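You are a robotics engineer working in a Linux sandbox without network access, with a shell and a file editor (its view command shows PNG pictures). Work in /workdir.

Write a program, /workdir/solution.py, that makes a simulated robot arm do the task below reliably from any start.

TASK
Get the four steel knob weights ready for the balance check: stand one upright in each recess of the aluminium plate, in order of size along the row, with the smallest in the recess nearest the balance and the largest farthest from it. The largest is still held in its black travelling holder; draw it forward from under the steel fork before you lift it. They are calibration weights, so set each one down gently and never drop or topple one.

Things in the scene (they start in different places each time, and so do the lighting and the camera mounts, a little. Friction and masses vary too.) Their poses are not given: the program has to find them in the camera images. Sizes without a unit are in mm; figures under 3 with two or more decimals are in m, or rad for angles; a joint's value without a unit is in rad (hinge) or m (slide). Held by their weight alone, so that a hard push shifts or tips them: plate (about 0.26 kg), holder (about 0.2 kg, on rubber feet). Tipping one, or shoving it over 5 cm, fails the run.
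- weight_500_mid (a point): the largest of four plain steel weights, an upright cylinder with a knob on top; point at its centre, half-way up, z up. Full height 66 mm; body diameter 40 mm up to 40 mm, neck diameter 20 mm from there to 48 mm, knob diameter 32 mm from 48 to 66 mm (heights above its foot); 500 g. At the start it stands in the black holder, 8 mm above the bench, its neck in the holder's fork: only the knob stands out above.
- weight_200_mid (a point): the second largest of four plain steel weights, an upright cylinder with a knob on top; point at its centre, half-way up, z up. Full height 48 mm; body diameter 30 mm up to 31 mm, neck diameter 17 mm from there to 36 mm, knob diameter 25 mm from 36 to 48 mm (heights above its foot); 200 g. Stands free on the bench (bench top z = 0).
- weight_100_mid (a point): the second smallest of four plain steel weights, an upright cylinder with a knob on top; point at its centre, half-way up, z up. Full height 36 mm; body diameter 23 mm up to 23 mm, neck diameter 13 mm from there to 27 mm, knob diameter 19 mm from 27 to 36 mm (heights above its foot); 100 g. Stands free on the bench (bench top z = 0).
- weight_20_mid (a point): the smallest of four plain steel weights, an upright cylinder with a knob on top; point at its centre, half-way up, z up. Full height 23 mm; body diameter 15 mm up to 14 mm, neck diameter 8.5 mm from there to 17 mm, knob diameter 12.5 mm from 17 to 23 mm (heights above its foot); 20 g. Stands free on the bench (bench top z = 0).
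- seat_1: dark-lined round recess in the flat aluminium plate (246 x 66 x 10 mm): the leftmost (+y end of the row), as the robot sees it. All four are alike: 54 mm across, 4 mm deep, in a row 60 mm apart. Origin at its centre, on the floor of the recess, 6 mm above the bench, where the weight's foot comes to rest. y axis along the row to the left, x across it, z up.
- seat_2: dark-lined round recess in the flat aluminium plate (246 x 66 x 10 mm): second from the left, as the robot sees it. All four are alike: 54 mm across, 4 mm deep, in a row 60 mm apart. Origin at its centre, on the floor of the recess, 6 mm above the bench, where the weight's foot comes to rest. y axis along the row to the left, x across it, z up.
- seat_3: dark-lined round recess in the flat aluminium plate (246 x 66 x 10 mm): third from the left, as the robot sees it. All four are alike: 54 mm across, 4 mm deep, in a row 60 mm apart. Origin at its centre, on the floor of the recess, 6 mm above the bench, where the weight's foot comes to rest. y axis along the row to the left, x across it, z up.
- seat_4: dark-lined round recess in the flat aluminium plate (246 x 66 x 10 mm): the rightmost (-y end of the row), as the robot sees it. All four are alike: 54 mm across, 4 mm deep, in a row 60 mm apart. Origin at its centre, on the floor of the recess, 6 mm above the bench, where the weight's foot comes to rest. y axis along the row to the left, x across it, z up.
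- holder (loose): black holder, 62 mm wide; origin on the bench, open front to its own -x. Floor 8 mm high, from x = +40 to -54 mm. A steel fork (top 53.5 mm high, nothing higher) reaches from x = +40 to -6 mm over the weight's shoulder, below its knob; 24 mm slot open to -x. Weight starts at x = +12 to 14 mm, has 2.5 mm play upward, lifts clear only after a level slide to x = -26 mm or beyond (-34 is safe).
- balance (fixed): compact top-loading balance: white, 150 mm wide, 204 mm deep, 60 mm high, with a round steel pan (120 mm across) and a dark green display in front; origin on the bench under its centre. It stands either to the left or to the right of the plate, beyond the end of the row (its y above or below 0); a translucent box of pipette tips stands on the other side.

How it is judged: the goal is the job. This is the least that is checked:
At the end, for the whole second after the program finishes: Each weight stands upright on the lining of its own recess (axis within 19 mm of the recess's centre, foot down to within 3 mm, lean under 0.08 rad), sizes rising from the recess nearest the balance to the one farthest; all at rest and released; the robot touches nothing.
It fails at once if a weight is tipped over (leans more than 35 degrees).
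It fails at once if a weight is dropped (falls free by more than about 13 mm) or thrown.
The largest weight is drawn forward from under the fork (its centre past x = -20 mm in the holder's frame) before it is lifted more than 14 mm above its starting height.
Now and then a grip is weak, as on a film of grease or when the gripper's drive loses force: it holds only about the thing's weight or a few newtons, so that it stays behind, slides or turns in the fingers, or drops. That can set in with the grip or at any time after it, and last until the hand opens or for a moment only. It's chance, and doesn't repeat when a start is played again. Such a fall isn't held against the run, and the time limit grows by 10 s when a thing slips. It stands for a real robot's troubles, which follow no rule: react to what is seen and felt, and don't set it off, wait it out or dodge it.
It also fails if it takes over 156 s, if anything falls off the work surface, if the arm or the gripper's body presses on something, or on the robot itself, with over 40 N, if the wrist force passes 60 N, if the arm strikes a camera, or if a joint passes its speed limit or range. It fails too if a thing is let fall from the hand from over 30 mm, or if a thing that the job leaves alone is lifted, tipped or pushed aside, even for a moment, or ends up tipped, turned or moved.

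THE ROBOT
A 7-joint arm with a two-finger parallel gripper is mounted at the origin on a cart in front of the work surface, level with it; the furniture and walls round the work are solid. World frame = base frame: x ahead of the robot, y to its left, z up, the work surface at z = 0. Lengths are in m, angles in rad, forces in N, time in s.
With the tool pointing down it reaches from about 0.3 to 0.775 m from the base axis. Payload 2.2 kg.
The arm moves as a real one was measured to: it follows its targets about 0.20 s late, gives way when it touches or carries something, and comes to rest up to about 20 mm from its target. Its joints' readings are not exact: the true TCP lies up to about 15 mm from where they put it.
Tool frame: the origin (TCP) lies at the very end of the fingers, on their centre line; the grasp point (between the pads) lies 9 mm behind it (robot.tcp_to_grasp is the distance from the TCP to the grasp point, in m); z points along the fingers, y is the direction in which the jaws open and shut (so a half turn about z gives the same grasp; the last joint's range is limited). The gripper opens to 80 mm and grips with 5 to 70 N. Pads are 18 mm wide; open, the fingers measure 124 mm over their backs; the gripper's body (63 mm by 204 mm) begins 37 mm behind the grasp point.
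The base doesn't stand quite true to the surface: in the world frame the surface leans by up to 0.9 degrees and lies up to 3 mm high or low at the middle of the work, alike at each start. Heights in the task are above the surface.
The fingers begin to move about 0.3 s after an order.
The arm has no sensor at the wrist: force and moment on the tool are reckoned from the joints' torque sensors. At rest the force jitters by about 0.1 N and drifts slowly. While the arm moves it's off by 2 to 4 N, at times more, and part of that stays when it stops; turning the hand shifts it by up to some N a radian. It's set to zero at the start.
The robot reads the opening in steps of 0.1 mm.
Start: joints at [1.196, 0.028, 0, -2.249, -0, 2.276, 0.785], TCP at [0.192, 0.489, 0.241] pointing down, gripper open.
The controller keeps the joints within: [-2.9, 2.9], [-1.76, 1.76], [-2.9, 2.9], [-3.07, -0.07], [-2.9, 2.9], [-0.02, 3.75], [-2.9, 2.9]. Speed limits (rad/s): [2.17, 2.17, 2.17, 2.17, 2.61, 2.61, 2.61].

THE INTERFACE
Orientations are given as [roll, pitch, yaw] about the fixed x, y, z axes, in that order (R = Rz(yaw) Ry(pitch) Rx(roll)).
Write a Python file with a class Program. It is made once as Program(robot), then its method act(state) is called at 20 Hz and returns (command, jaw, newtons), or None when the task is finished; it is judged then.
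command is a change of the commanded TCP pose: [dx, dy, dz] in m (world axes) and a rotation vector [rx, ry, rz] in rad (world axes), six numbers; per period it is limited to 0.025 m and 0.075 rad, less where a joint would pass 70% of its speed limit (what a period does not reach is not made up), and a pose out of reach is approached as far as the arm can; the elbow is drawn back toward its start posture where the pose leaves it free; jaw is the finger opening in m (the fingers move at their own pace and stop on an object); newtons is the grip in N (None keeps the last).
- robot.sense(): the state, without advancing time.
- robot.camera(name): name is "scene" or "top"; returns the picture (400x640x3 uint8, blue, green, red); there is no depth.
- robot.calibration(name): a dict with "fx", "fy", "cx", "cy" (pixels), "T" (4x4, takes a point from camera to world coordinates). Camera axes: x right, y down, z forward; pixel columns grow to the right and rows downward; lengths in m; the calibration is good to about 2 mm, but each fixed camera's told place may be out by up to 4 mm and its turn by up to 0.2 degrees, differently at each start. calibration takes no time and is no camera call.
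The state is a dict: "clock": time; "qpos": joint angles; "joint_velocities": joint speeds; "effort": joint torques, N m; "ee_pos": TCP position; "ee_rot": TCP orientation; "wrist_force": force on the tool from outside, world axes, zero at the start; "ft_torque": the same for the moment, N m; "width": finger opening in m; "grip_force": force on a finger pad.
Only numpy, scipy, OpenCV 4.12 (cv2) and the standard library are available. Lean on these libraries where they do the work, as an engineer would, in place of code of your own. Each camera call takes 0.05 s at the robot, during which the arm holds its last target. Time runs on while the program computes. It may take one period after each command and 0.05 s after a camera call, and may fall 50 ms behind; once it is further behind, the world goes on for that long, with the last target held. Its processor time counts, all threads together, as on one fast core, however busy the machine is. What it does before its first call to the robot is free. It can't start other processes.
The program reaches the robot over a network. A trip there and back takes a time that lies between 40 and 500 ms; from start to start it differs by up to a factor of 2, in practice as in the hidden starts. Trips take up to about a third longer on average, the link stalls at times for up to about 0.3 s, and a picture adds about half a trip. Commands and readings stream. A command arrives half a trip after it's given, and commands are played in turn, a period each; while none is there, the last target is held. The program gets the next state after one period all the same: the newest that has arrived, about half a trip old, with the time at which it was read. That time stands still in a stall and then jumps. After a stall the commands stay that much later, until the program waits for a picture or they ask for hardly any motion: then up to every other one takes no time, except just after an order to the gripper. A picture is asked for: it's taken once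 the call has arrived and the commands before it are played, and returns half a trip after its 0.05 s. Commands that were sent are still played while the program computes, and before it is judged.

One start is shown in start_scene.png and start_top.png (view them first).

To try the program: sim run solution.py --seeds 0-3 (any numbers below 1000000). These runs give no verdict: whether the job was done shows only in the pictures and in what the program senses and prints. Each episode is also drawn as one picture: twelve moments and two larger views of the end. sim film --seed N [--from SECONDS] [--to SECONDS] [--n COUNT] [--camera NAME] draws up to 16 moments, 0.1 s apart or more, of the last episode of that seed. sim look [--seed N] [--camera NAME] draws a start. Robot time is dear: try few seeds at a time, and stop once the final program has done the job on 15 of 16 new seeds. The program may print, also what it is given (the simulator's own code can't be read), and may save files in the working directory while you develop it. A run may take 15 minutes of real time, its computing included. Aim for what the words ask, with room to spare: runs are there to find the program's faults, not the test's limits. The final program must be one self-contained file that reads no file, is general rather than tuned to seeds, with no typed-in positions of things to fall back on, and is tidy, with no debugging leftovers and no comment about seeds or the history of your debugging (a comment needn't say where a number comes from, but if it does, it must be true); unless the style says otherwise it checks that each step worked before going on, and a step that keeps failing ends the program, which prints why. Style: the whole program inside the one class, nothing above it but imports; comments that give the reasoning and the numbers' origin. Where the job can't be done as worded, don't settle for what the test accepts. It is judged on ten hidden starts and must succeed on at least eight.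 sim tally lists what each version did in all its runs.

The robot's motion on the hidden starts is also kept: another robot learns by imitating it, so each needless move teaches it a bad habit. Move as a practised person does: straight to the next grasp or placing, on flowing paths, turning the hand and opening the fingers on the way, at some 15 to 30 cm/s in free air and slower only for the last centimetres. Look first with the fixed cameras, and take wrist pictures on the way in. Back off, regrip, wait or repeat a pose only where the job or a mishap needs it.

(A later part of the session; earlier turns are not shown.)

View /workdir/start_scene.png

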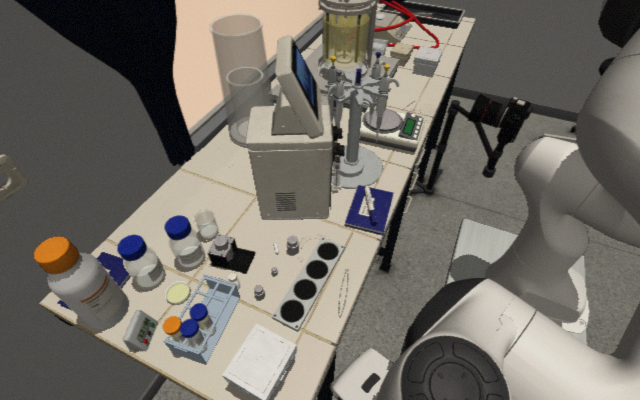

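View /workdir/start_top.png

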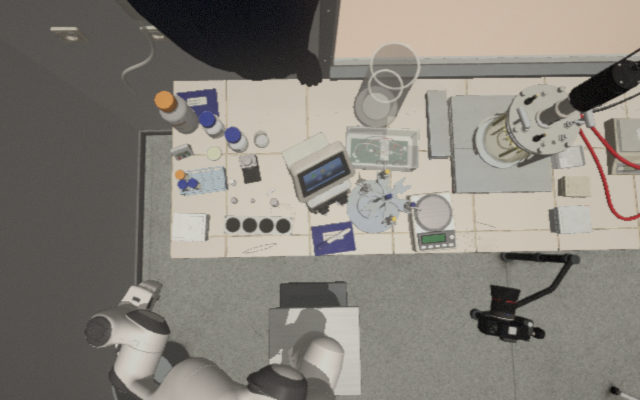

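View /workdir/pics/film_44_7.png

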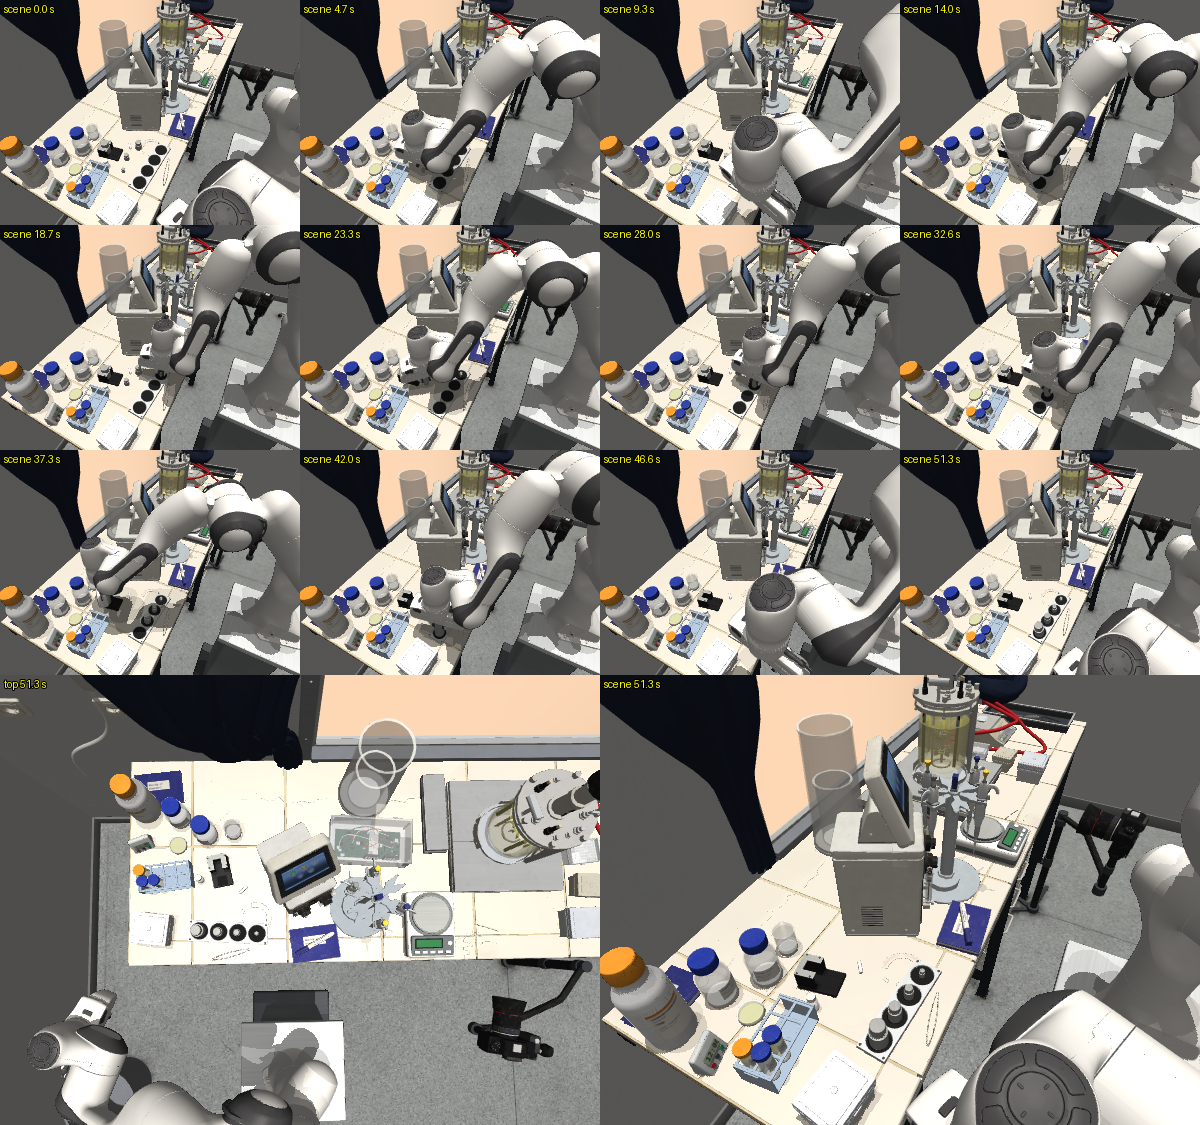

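```bash
cd /workdir && python3 - <<'E'
import pickle,glob,numpy as np
f=sorted(glob.glob('ex/r_*.pkl'))[-1]
log,pics=pickle.load(open(f,'rb'))
for st,_,_,tg,tcp,tr,jaw,ld in log:
    if 5.3<st['clock']<7.3: print('%.2f'%st['clock'],(tg[:3]*1000).round(1),(tcp*1000).round(1),'w %.1f g %.1f'%(st['width']*1000,st['grip_force']),st['wrist_force'].round(1))
E
```

```text
5.33 [525.4 271.1  19. ] [525.5 269.6  19. ] w 32.5 g 0.0 [-2.1  0.4  0.8]
5.38 [525.4 271.1  19. ] [525.6 269.8  19.1] w 32.5 g 0.0 [-1.9  0.7  0.7]
5.43 [525.4 271.1  19. ] [525.6 270.2  19.2] w 32.5 g 0.0 [-1.   1.   0.4]
5.48 [525.4 271.1  19. ] [525.6 270.5  19.3] w 32.1 g 0.0 [-1.2  1.3 -0.2]
5.53 [525.4 271.1  19. ] [525.5 270.8  19.3] w 29.1 g 0.0 [-1.5  1.8  0.1]
5.58 [525.4 271.1  19. ] [525.5 271.   19.3] w 24.7 g 0.0 [-2.1  1.5 -0.3]
5.63 [525.4 271.1  19. ] [525.4 271.2  19.3] w 20.0 g 0.0 [-1.7  1.  -0.3]
5.68 [525.4 271.1  19. ] [525.4 271.3  19.2] w 15.2 g 0.0 [-1.1  0.9  0.1]
5.73 [525.4 271.1  19.2] [525.4 271.3  19.2] w 11.4 g 15.0 [-1.3  0.7  1.2]
5.79 [525.4 271.1  20.1] [525.5 271.3  19.2] w 11.4 g 15.0 [-1.2  1.2  0.8]
5.83 [525.4 271.1  22.1] [525.5 271.3  19.2] w 11.4 g 15.0 [-1.2  1.3  0.7]
5.88 [525.4 271.1  25.3] [525.6 271.3  19.2] w 11.4 g 15.0 [-0.9  1.3  0.8]
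5.92 [525.4 271.1  29.4] [525.6 271.4  19.2] w 11.7 g 8.4 [-0.8  1.5  0.7]
5.98 [525.4 271.1  33.9] [525.6 271.3  19.1] w 12.2 g 1.6 [-0.9  1.1  0.7]
6.03 [525.4 271.1  38.4] [525.6 271.3  19.1] w 12.2 g 1.3 [-1.   1.   0.9]
6.08 [525.4 271.1  42.3] [525.8 271.2  19.2] w 12.2 g 1.2 [-1.2  1.2  0.1]
6.13 [525.3 270.9  45.3] [525.9 271.1  19.9] w 12.2 g 1.2 [-0.5  1.3 -0.2]
6.19 [524.9 270.3  47.2] [525.7 271.   21.6] w 12.1 g 1.2 [-1.3  2.1 -1.3]
6.23 [524.1 268.9  47.9] [525.5 270.9  23.5] w 11.7 g 1.1 [-0.9  0.5 -0.6]
6.28 [523.5 267.9  48.4] [525.2 270.9  26.7] w 4.4 g 0.0 [-1.8  0.5  0.4]
6.33 [523.1 267.4  48.7] [525.1 271.   30.7] w 1.5 g 0.0 [-1.   1.3  0.4]
6.38 [523.  267.2  48.8] [525.2 271.1  34.3] w 0.7 g 0.0 [-2.4  0.9  0.2]
6.43 [523.  267.2  49. ] [525.4 271.1  39.5] w 0.4 g 0.0 [-0.5  0.6  1. ]
6.49 [523.  267.2  49.8] [525.7 271.   44.2] w 0.4 g 0.0 [-0.8  1.6  1.5]
6.53 [523.  267.2  51.8] [525.8 270.7  46.9] w 0.4 g 0.0 [-0.3  1.1  1. ]
6.58 [523.  267.2  54.9] [525.6 270.   49.2] w 0.4 g 0.0 [-0.8  1.3  1.2]
6.62 [523.  267.2  59.2] [525.4 269.2  50.4] w 0.4 g 0.0 [-0.1  0.5  1.9]
6.68 [523.  267.2  64.3] [524.9 268.   51.3] w 0.4 g 0.0 [0.9 2.1 1.6]
6.74 [523.  267.2  69.9] [524.5 267.   51.5] w 0.4 g 0.0 [0.  1.5 0.1]
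6.78 [523.  267.2  75.4] [524.  266.5  51.4] w 0.4 g 0.0 [-0.4  1.4 -0.1]
6.84 [523.  267.2  80.5] [523.2 265.6  51.9] w 0.4 g 0.0 [ 0.3  1.4 -0.3]
6.88 [523.  267.2  84.8] [522.7 265.3  52.7] w 0.4 g 0.0 [ 0.6  1.1 -0.5]
6.93 [523.  267.2  88. ] [522.3 265.1  54.6] w 0.4 g 0.0 [-1.4 -0.3 -0.6]
6.98 [523.  267.2  90. ] [522.  265.1  57.5] w 0.4 g 0.0 [-1.   0.3 -0.2]
7.03 [523.  267.2  90.9] [522.  265.3  61.5] w 0.4 g 0.0 [-1.7  2.2 -1.4]
7.09 [523.  267.2  91. ] [522.1 265.6  67.1] w 0.4 g 0.0 [-0.5  0.9 -0.6]
7.13 [523.  267.2  91. ] [522.3 265.9  71.6] w 0.4 g 0.0 [-1.   1.5 -0.1]
7.18 [523.  267.2  91. ] [522.6 266.3  77.1] w 0.4 g 0.0 [-1.2  1.8  0.4]
7.23 [523.  267.2  91.3] [523.  266.7  82.2] w 0.4 g 0.0 [-1.9  1.   1.1]
7.29 [523.  267.2  92.1] [523.2 267.   87.3] w 0.4 g 0.0 [-0.8  1.7  1. ]
```

```bash
cd /workdir && sim run solution.py --seeds 100-103
```

```text
seed 100: ran (31.94 s, 0.36 s of it while the program computed)
  peaks (forces smoothed over 0.04 s; joint_speed as a share of its limit): {'wrist_N': 5.59, 'joint_speed': 0.54}
  printed:
    20 g seated at 9.4 s
    100 g seated at 15.7 s
    200 g seated at 21.5 s
    500 g seated at 29.7 s
seed 101: ran (31.97 s, 0.38 s of it while the program computed)
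  peaks (forces smoothed over 0.04 s; joint_speed as a share of its limit): {'wrist_N': 5.59, 'joint_speed': 0.55}
  printed:
    20 g seated at 10.5 s
    100 g seated at 16.2 s
    200 g seated at 21.7 s
    500 g seated at 29.5 s
seed 102: ran (33.52 s, 0.31 s of it while the program computed)
  peaks (forces smoothed over 0.04 s; joint_speed as a share of its limit): {'wrist_N': 5.6, 'joint_speed': 0.5}
  printed:
    20 g seated at 9.7 s
    100 g seated at 17.1 s
    200 g seated at 23.1 s
    500 g seated at 31.3 s
seed 103: ran (52.99 s, 1.68 s of it while the program computed)
  peaks (forces smoothed over 0.04 s; joint_speed as a share of its limit): {'wrist_N': 5.6, 'joint_speed': 0.51}
  printed:
    20 g seated at 10.7 s
    100 g seated at 18.4 s
    200 g: it did not land as expected; looking again
    200 g seated at 28.3 s
    500 g: it slipped while being drawn forward; looking again
    500 g seated at 50.5 s
seed 100 drawn, picture: /workdir/pics/film_48_100.png
seed 101 drawn, picture: /workdir/pics/film_48_101.png
seed 102 drawn, picture: /workdir/pics/film_48_102.png
seed 103 drawn, picture: /workdir/pics/film_48_103.png
4 run
```

```bash
cd /workdir && cat > ends.py <<'E'
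import sys,cv2,glob,numpy as np
rows=[]
for s in sys.argv[1:]:
    f=sorted(glob.glob(f'pics/film_*_{s}.png'),key=lambda p:int(p.split('_')[1]))[-1]
    im=cv2.imread(f)[675:]
    a=cv2.resize(im[170:320,90:490],None,fx=2,fy=2,interpolation=cv2.INTER_CUBIC)
    b=cv2.resize(im[250:400,780:1010],None,fx=2,fy=2,interpolation=cv2.INTER_CUBIC)
    r=np.hstack([a,b]);cv2.putText(r,s,(5,25),0,.9,(0,0,255),2);rows.append(r)
cv2.imwrite('pics/ends.png',np.vstack(rows))
E
python3 ends.py 100 101 102 103
```

View /workdir/pics/ends.png

View /workdir/pics/film_48_103.png

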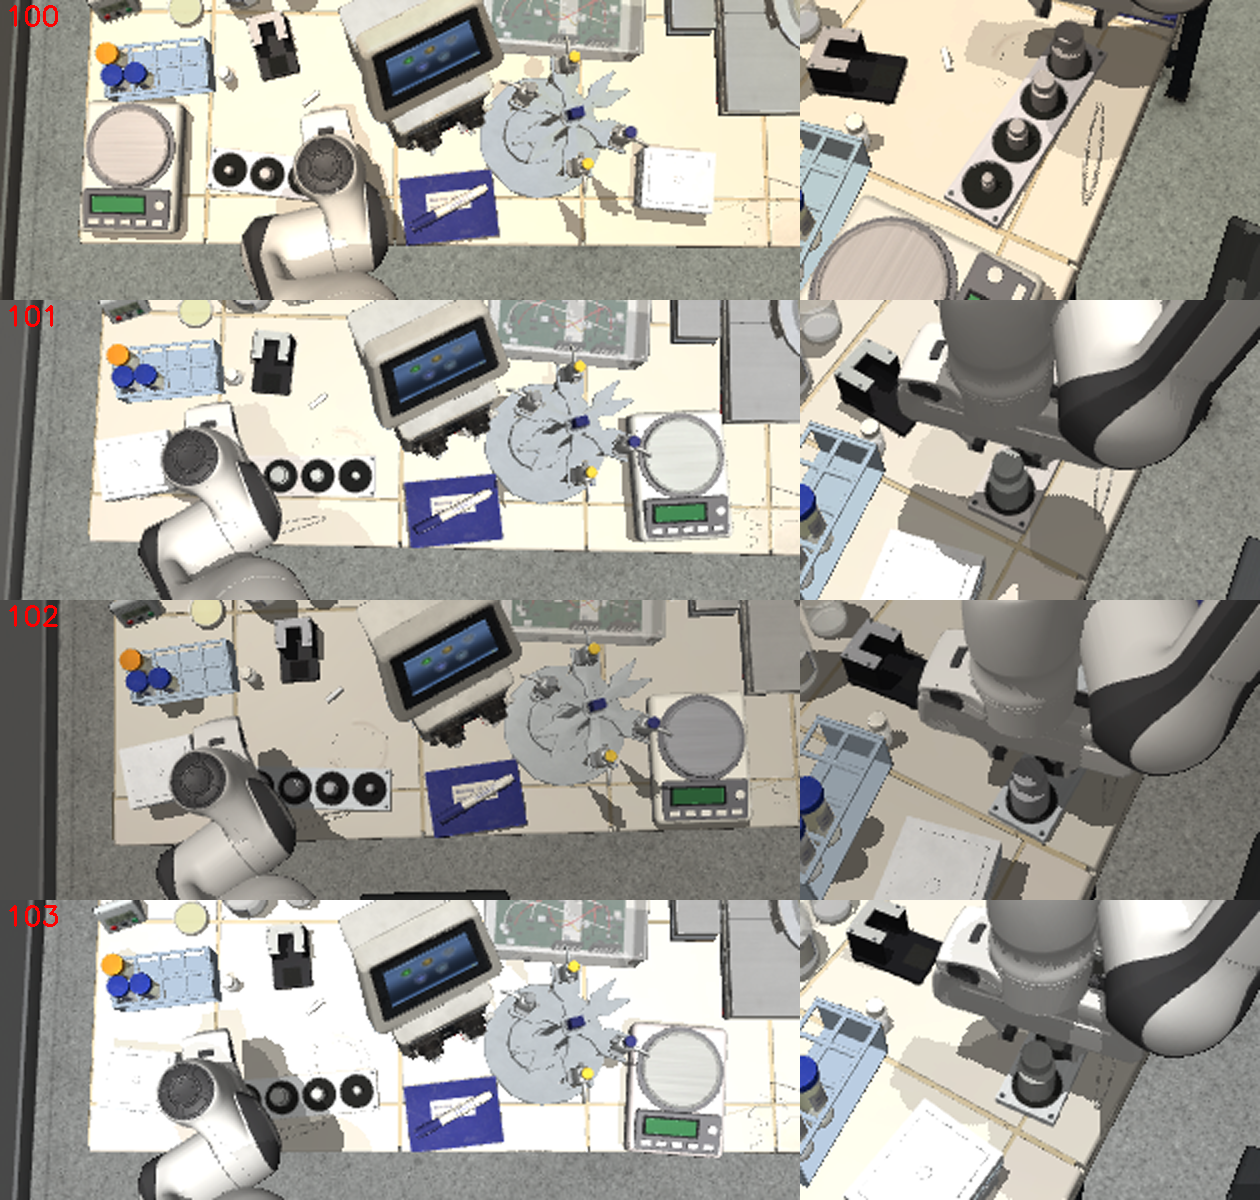

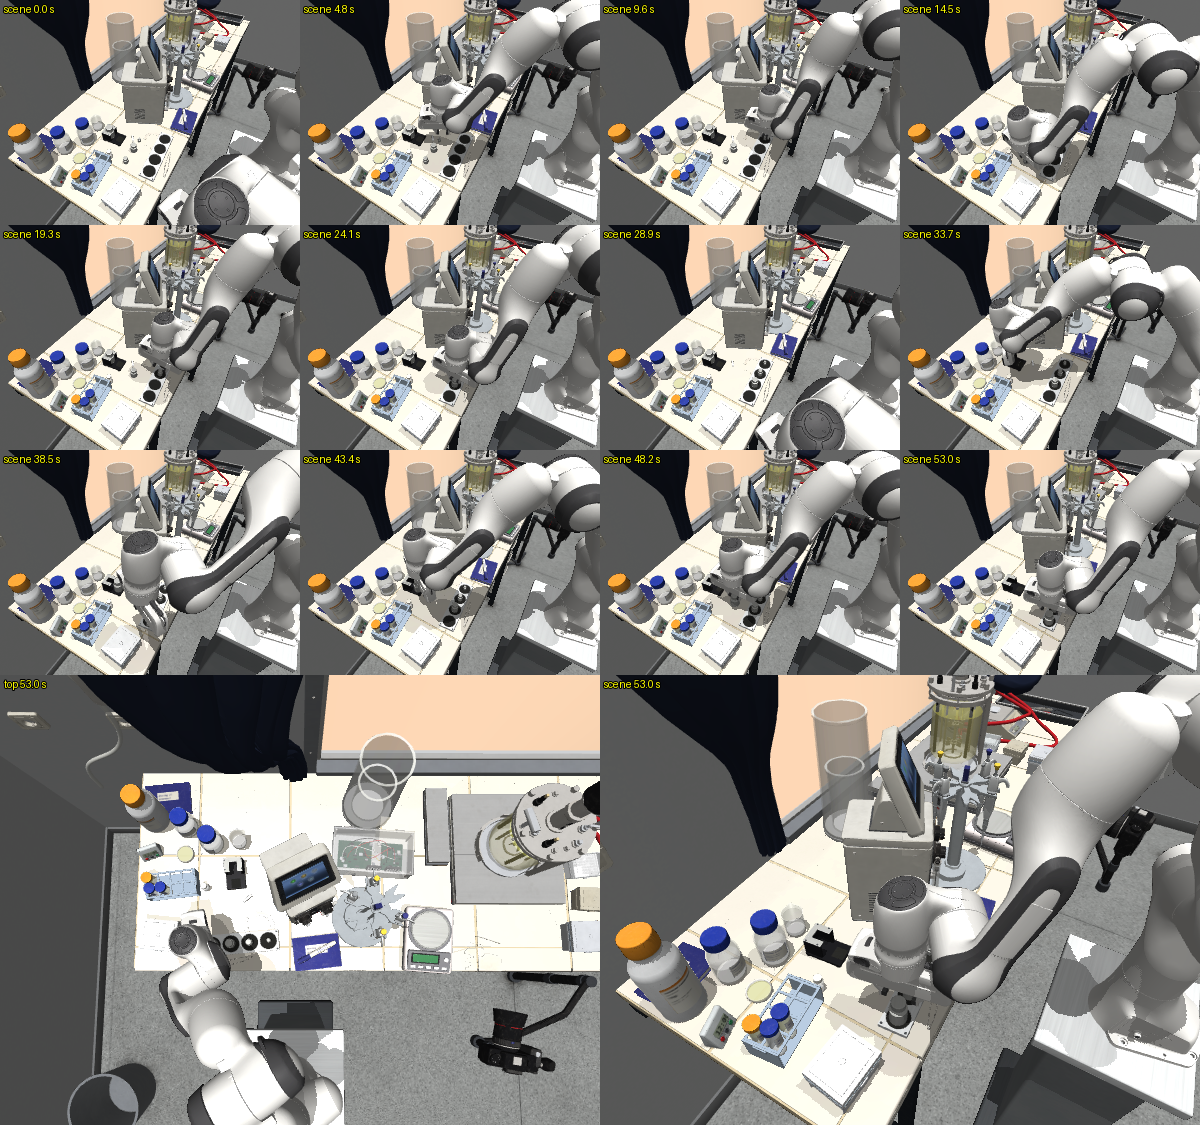

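```bash
cd /workdir && sim run solution.py --seeds 104-107 && python3 ends.py 104 105 106 107; sim tally | tail -2
```

View /workdir/pics/ends.png

```text
seed 104: ran (31.15 s, 0.33 s of it while the program computed)
  peaks (forces smoothed over 0.04 s; joint_speed as a share of its limit): {'wrist_N': 5.6, 'joint_speed': 0.52}
  printed:
    20 g seated at 9.0 s
    100 g seated at 14.7 s
    200 g seated at 20.6 s
    500 g seated at 28.9 s
seed 105: ran (32.77 s, 0.35 s of it while the program computed)
  peaks (forces smoothed over 0.04 s; joint_speed as a share of its limit): {'wrist_N': 5.58, 'joint_speed': 0.52}
  printed:
    20 g seated at 8.8 s
    100 g seated at 14.6 s
    200 g seated at 20.7 s
    500 g: the grip feels weak; gripping again
    500 g seated at 30.6 s
seed 106: ran (45.95 s, 2.23 s of it while the program computed)
  peaks (forces smoothed over 0.04 s; joint_speed as a share of its limit): {'wrist_N': 40.7, 'joint_speed': 0.55}
  printed:
    20 g: the hand did not get down round it; looking again
    20 g: the hand did not get down round it; looking again
    20 g: the hand did not get down round it; looking again
    20 g: the hand did not get down round it; looking again
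    Stopped: the 20 g weight is not in its recess after 4 tries
seed 107: ran (41.64 s, 0.73 s of it while the program computed)
  peaks (forces smoothed over 0.04 s; joint_speed as a share of its limit): {'wrist_N': 5.6, 'joint_speed': 0.49}
  printed:
    20 g: it slipped out of the fingers; looking again
    20 g seated at 18.4 s
    100 g seated at 24.6 s
    200 g seated at 30.9 s
    500 g seated at 39.2 s
seed 104 drawn, picture: /workdir/pics/film_52_104.png
seed 105 drawn, picture: /workdir/pics/film_52_105.png
seed 106 drawn, picture: /workdir/pics/film_52_106.png
seed 107 drawn, picture: /workdir/pics/film_52_107.png
4 run
version 12, devi.py: 1 runs, on seeds 7; peak wrist force 6 N, highest fall 0 mm, largest shift of a thing to be left alone 0 mm
version 13, solution.py as it stands: 8 runs, on seeds 100-107; peak wrist force 41 N, highest fall 0 mm, largest shift of a thing to be left alone 2 mm
```

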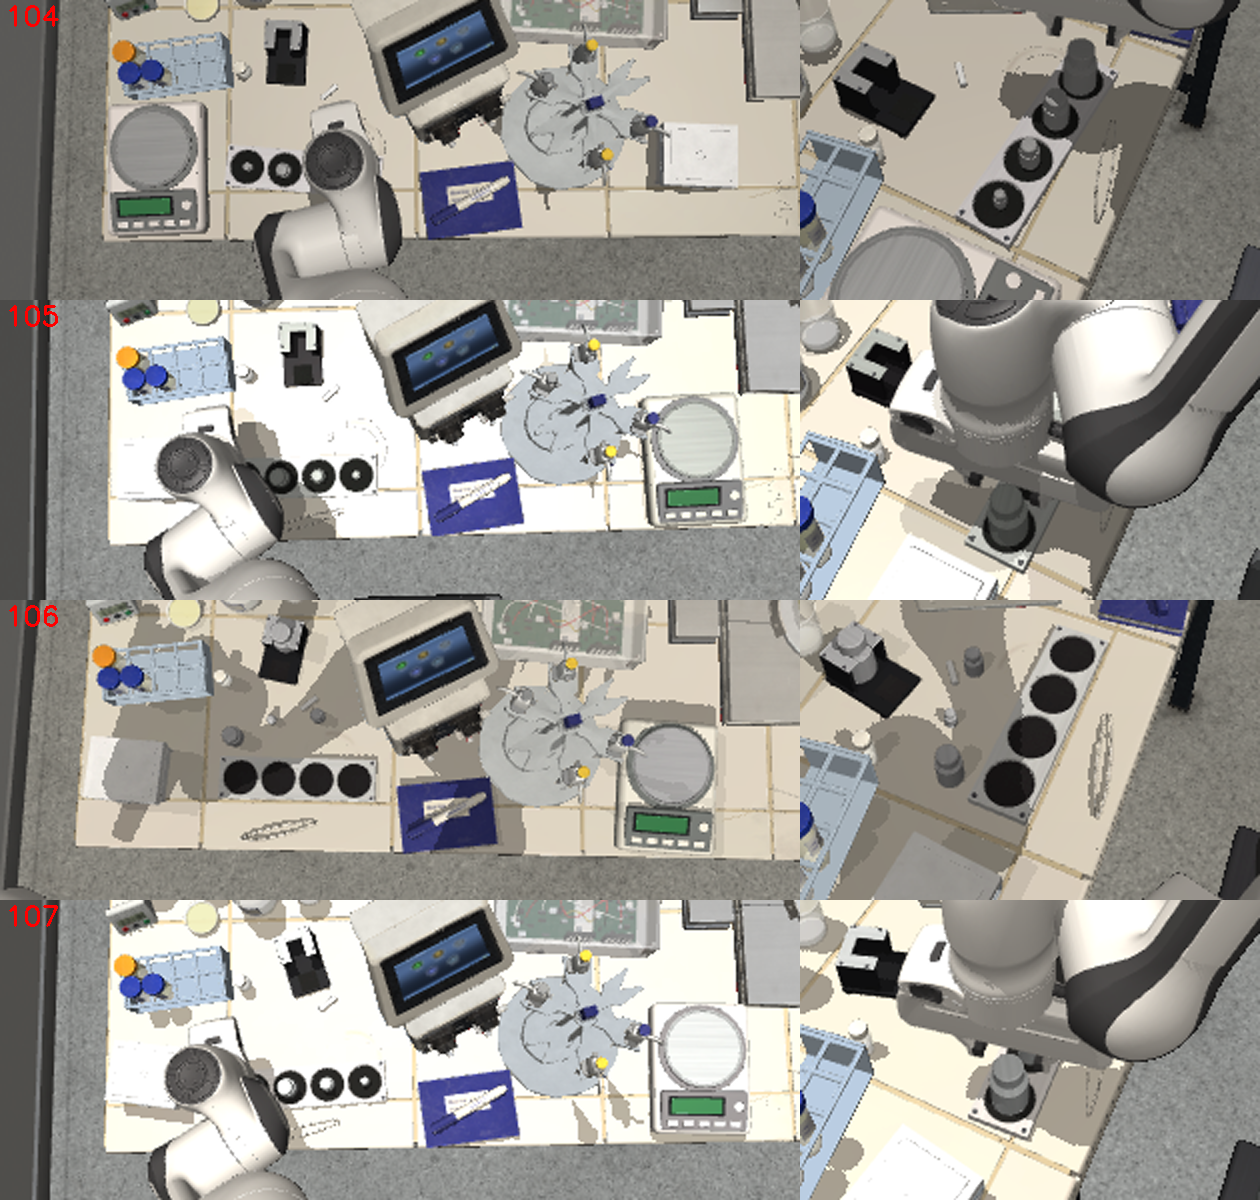

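View /workdir/pics/film_52_106.png

```bash
cd /workdir && cat t6.py probe.py; ls; ls ex | head -60; sim look --help
```

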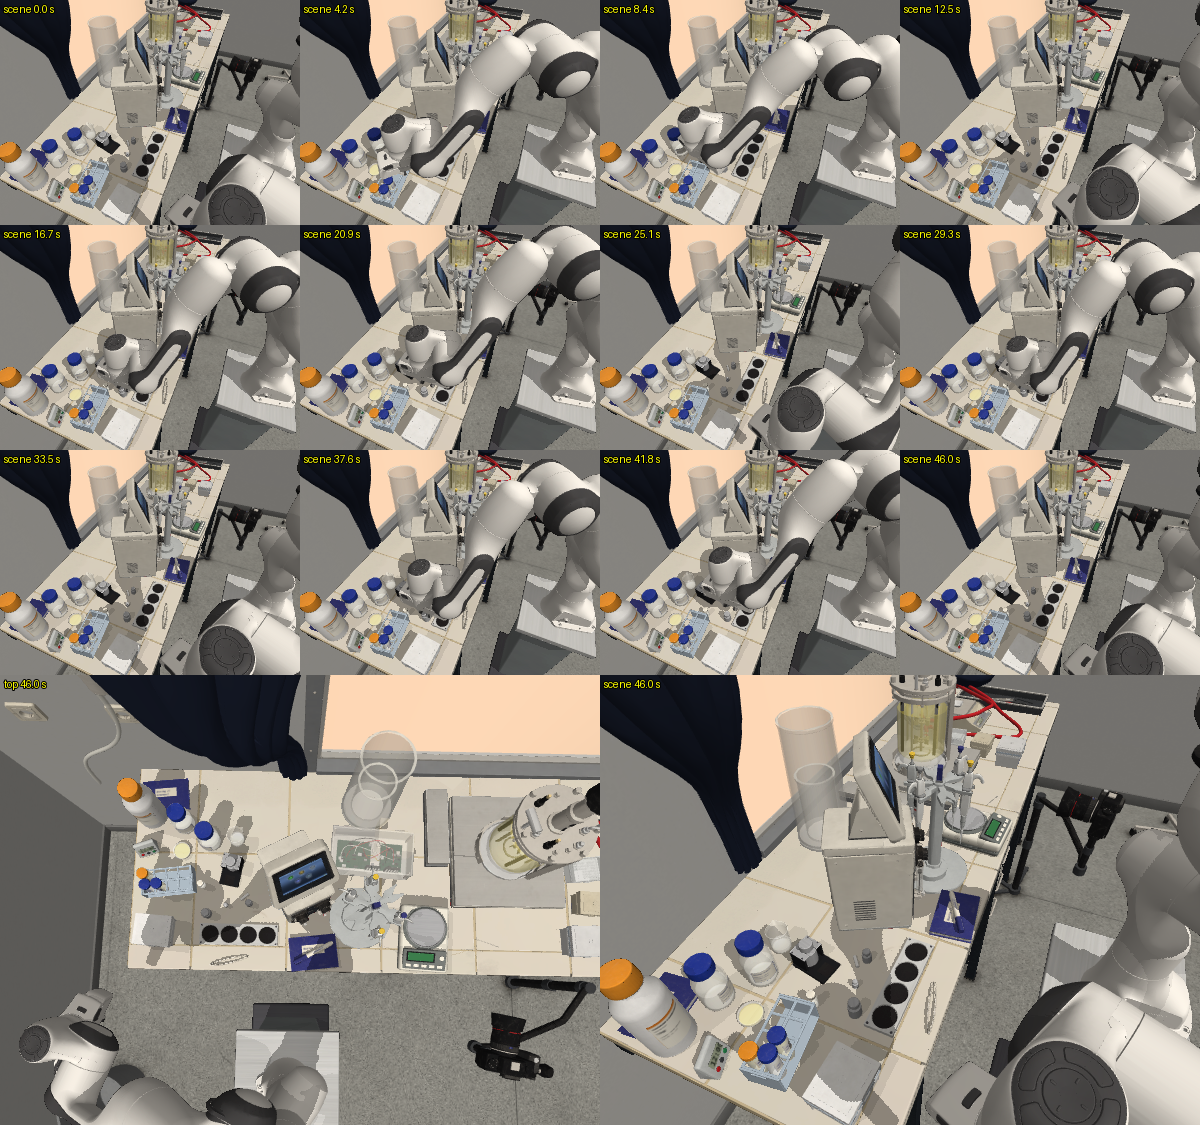

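```text
from u import *
import time,sys,importlib
from solution import Program
np.set_printoptions(suppress=True,precision=3,linewidth=200)
class Fake:
    def __init__(s,d): s.d=d
    def sense(s): return s.d['st']
    def camera(s,n): return s.d[n]
    def calibration(s,n): return s.d['cal_'+n]
class P(Program):
    def fit_weight(s,*a):
        r=super().fit_weight(*a);s.sc.setdefault(a[2],[]).append(r[0]);return r
    def weight_spots(s,*a):
        r=super().weight_spots(*a);s.sc[-a[1]]=[x[0] for x in r];return r
if __name__=='__main__':
  D=load();o=[];dy=[]
  for i,d in enumerate(D):
    v=P(Fake(d));v.sc={};t=time.time();v.survey();t=time.time()-t
    hs=[]
    for c in v.CAMERAS:
        try: hs.append(v.fit_holder({c:d[c]},v.holder))
        except Exception: hs.append(v.holder*np.nan)
    dy.append(hs[0]-hs[1])
    print(i,round(t,2),'L' if v.seats[0,1]>v.seats[3,1] else 'R',*[np.array(x).round(2) for x in v.sc.values()])
    cx,cy=proj(d['cal_scene'],[.56,.21,0.02]).astype(int);cx-=3
    im=cv2.resize(d['scene'][cy-48:cy+48,cx-48:cx+48],None,fx=5,fy=5,interpolation=cv2.INTER_CUBIC)
    def dots(uv):
        for u in uv: cv2.circle(im,tuple(((u-[cx,cy]+48.5)*5).astype(int)),1,(0,0,255),-1)
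    dots(v.holder_outline('scene',v.holder)[0])
    for s,f in v.feet.items():
        W=v.WEIGHTS[s];dots(v.circle('scene',f,W.radius,np.eye(3))[0][::3]);dots(v.circle('scene',f+[0,0,W.top],W.knob,np.eye(3))[0][::3])
    o.append(im)
  print(np.nanmean(dy,0)*1000,np.nanstd(dy,0)*1000)
  for k,n in((0,'a'),(12,'b')): cv2.imwrite('/tmp/%s.png'%n,np.vstack([np.hstack(o[k+i:k+i+4]) for i in range(0,12,4)]))
import numpy as np, cv2, time, pickle, os
class Program:
    def __init__(s, robot):
        s.r=robot
        st=robot.sense()
        d={'st':st}
        for c in('scene','top'):
            d[c]=robot.camera(c); d['cal_'+c]=robot.calibration(c)


        n=len(os.listdir('/workdir/data'))
        pickle.dump(d,open('/workdir/data/p%d_%d.pkl'%(n,int(time.time()*1000)%100000),'wb'))
    def act(s,state): return None
data
dev.py
devi.py
devtail.py
dyn.npy
dyn.py
dyn2.npy
dyn2.py
ends.py
ex
exp1.py
exp2.py
inj.py
inj2.py
looks
off.py
pics
pl.py
probe.py
scan.py
solution.py
start_scene.png
start_top.png
t1.py
t10.py
t2.py
t3.py
t4.py
t5.py
t6.py
t7.py
t8.py
t9.py
u.py
vis.py
e1_0.pkl
e2_0.2378.pkl
e2_0.2417.pkl
e2_0.2467.pkl
e2_0.2571.pkl
r_1799217729_0.2571.pkl
r_1799217735_0.2417.pkl
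r_1799218274_0.2315.pkl
r_1799218320_0.2344.pkl
r_1799218372_0.2443.pkl
r_1799218421_0.2537.pkl
r_1799218586_0.2443.pkl
r_1799218638_0.2537.pkl
r_1799218679_0.2467.pkl
r_1799218683_0.2378.pkl
r_1799218845_0.2535.pkl
r_1799218914_0.2477.pkl
r_1799219204_0.2477.pkl
r_1799219281_0.2592.pkl
r_1799219498_0.2283.pkl
usage: sim look [-h] [--seed SEED] [--camera CAMERA]

options:
  -h, --help       show this help message and exit
  --seed SEED
  --camera CAMERA
```

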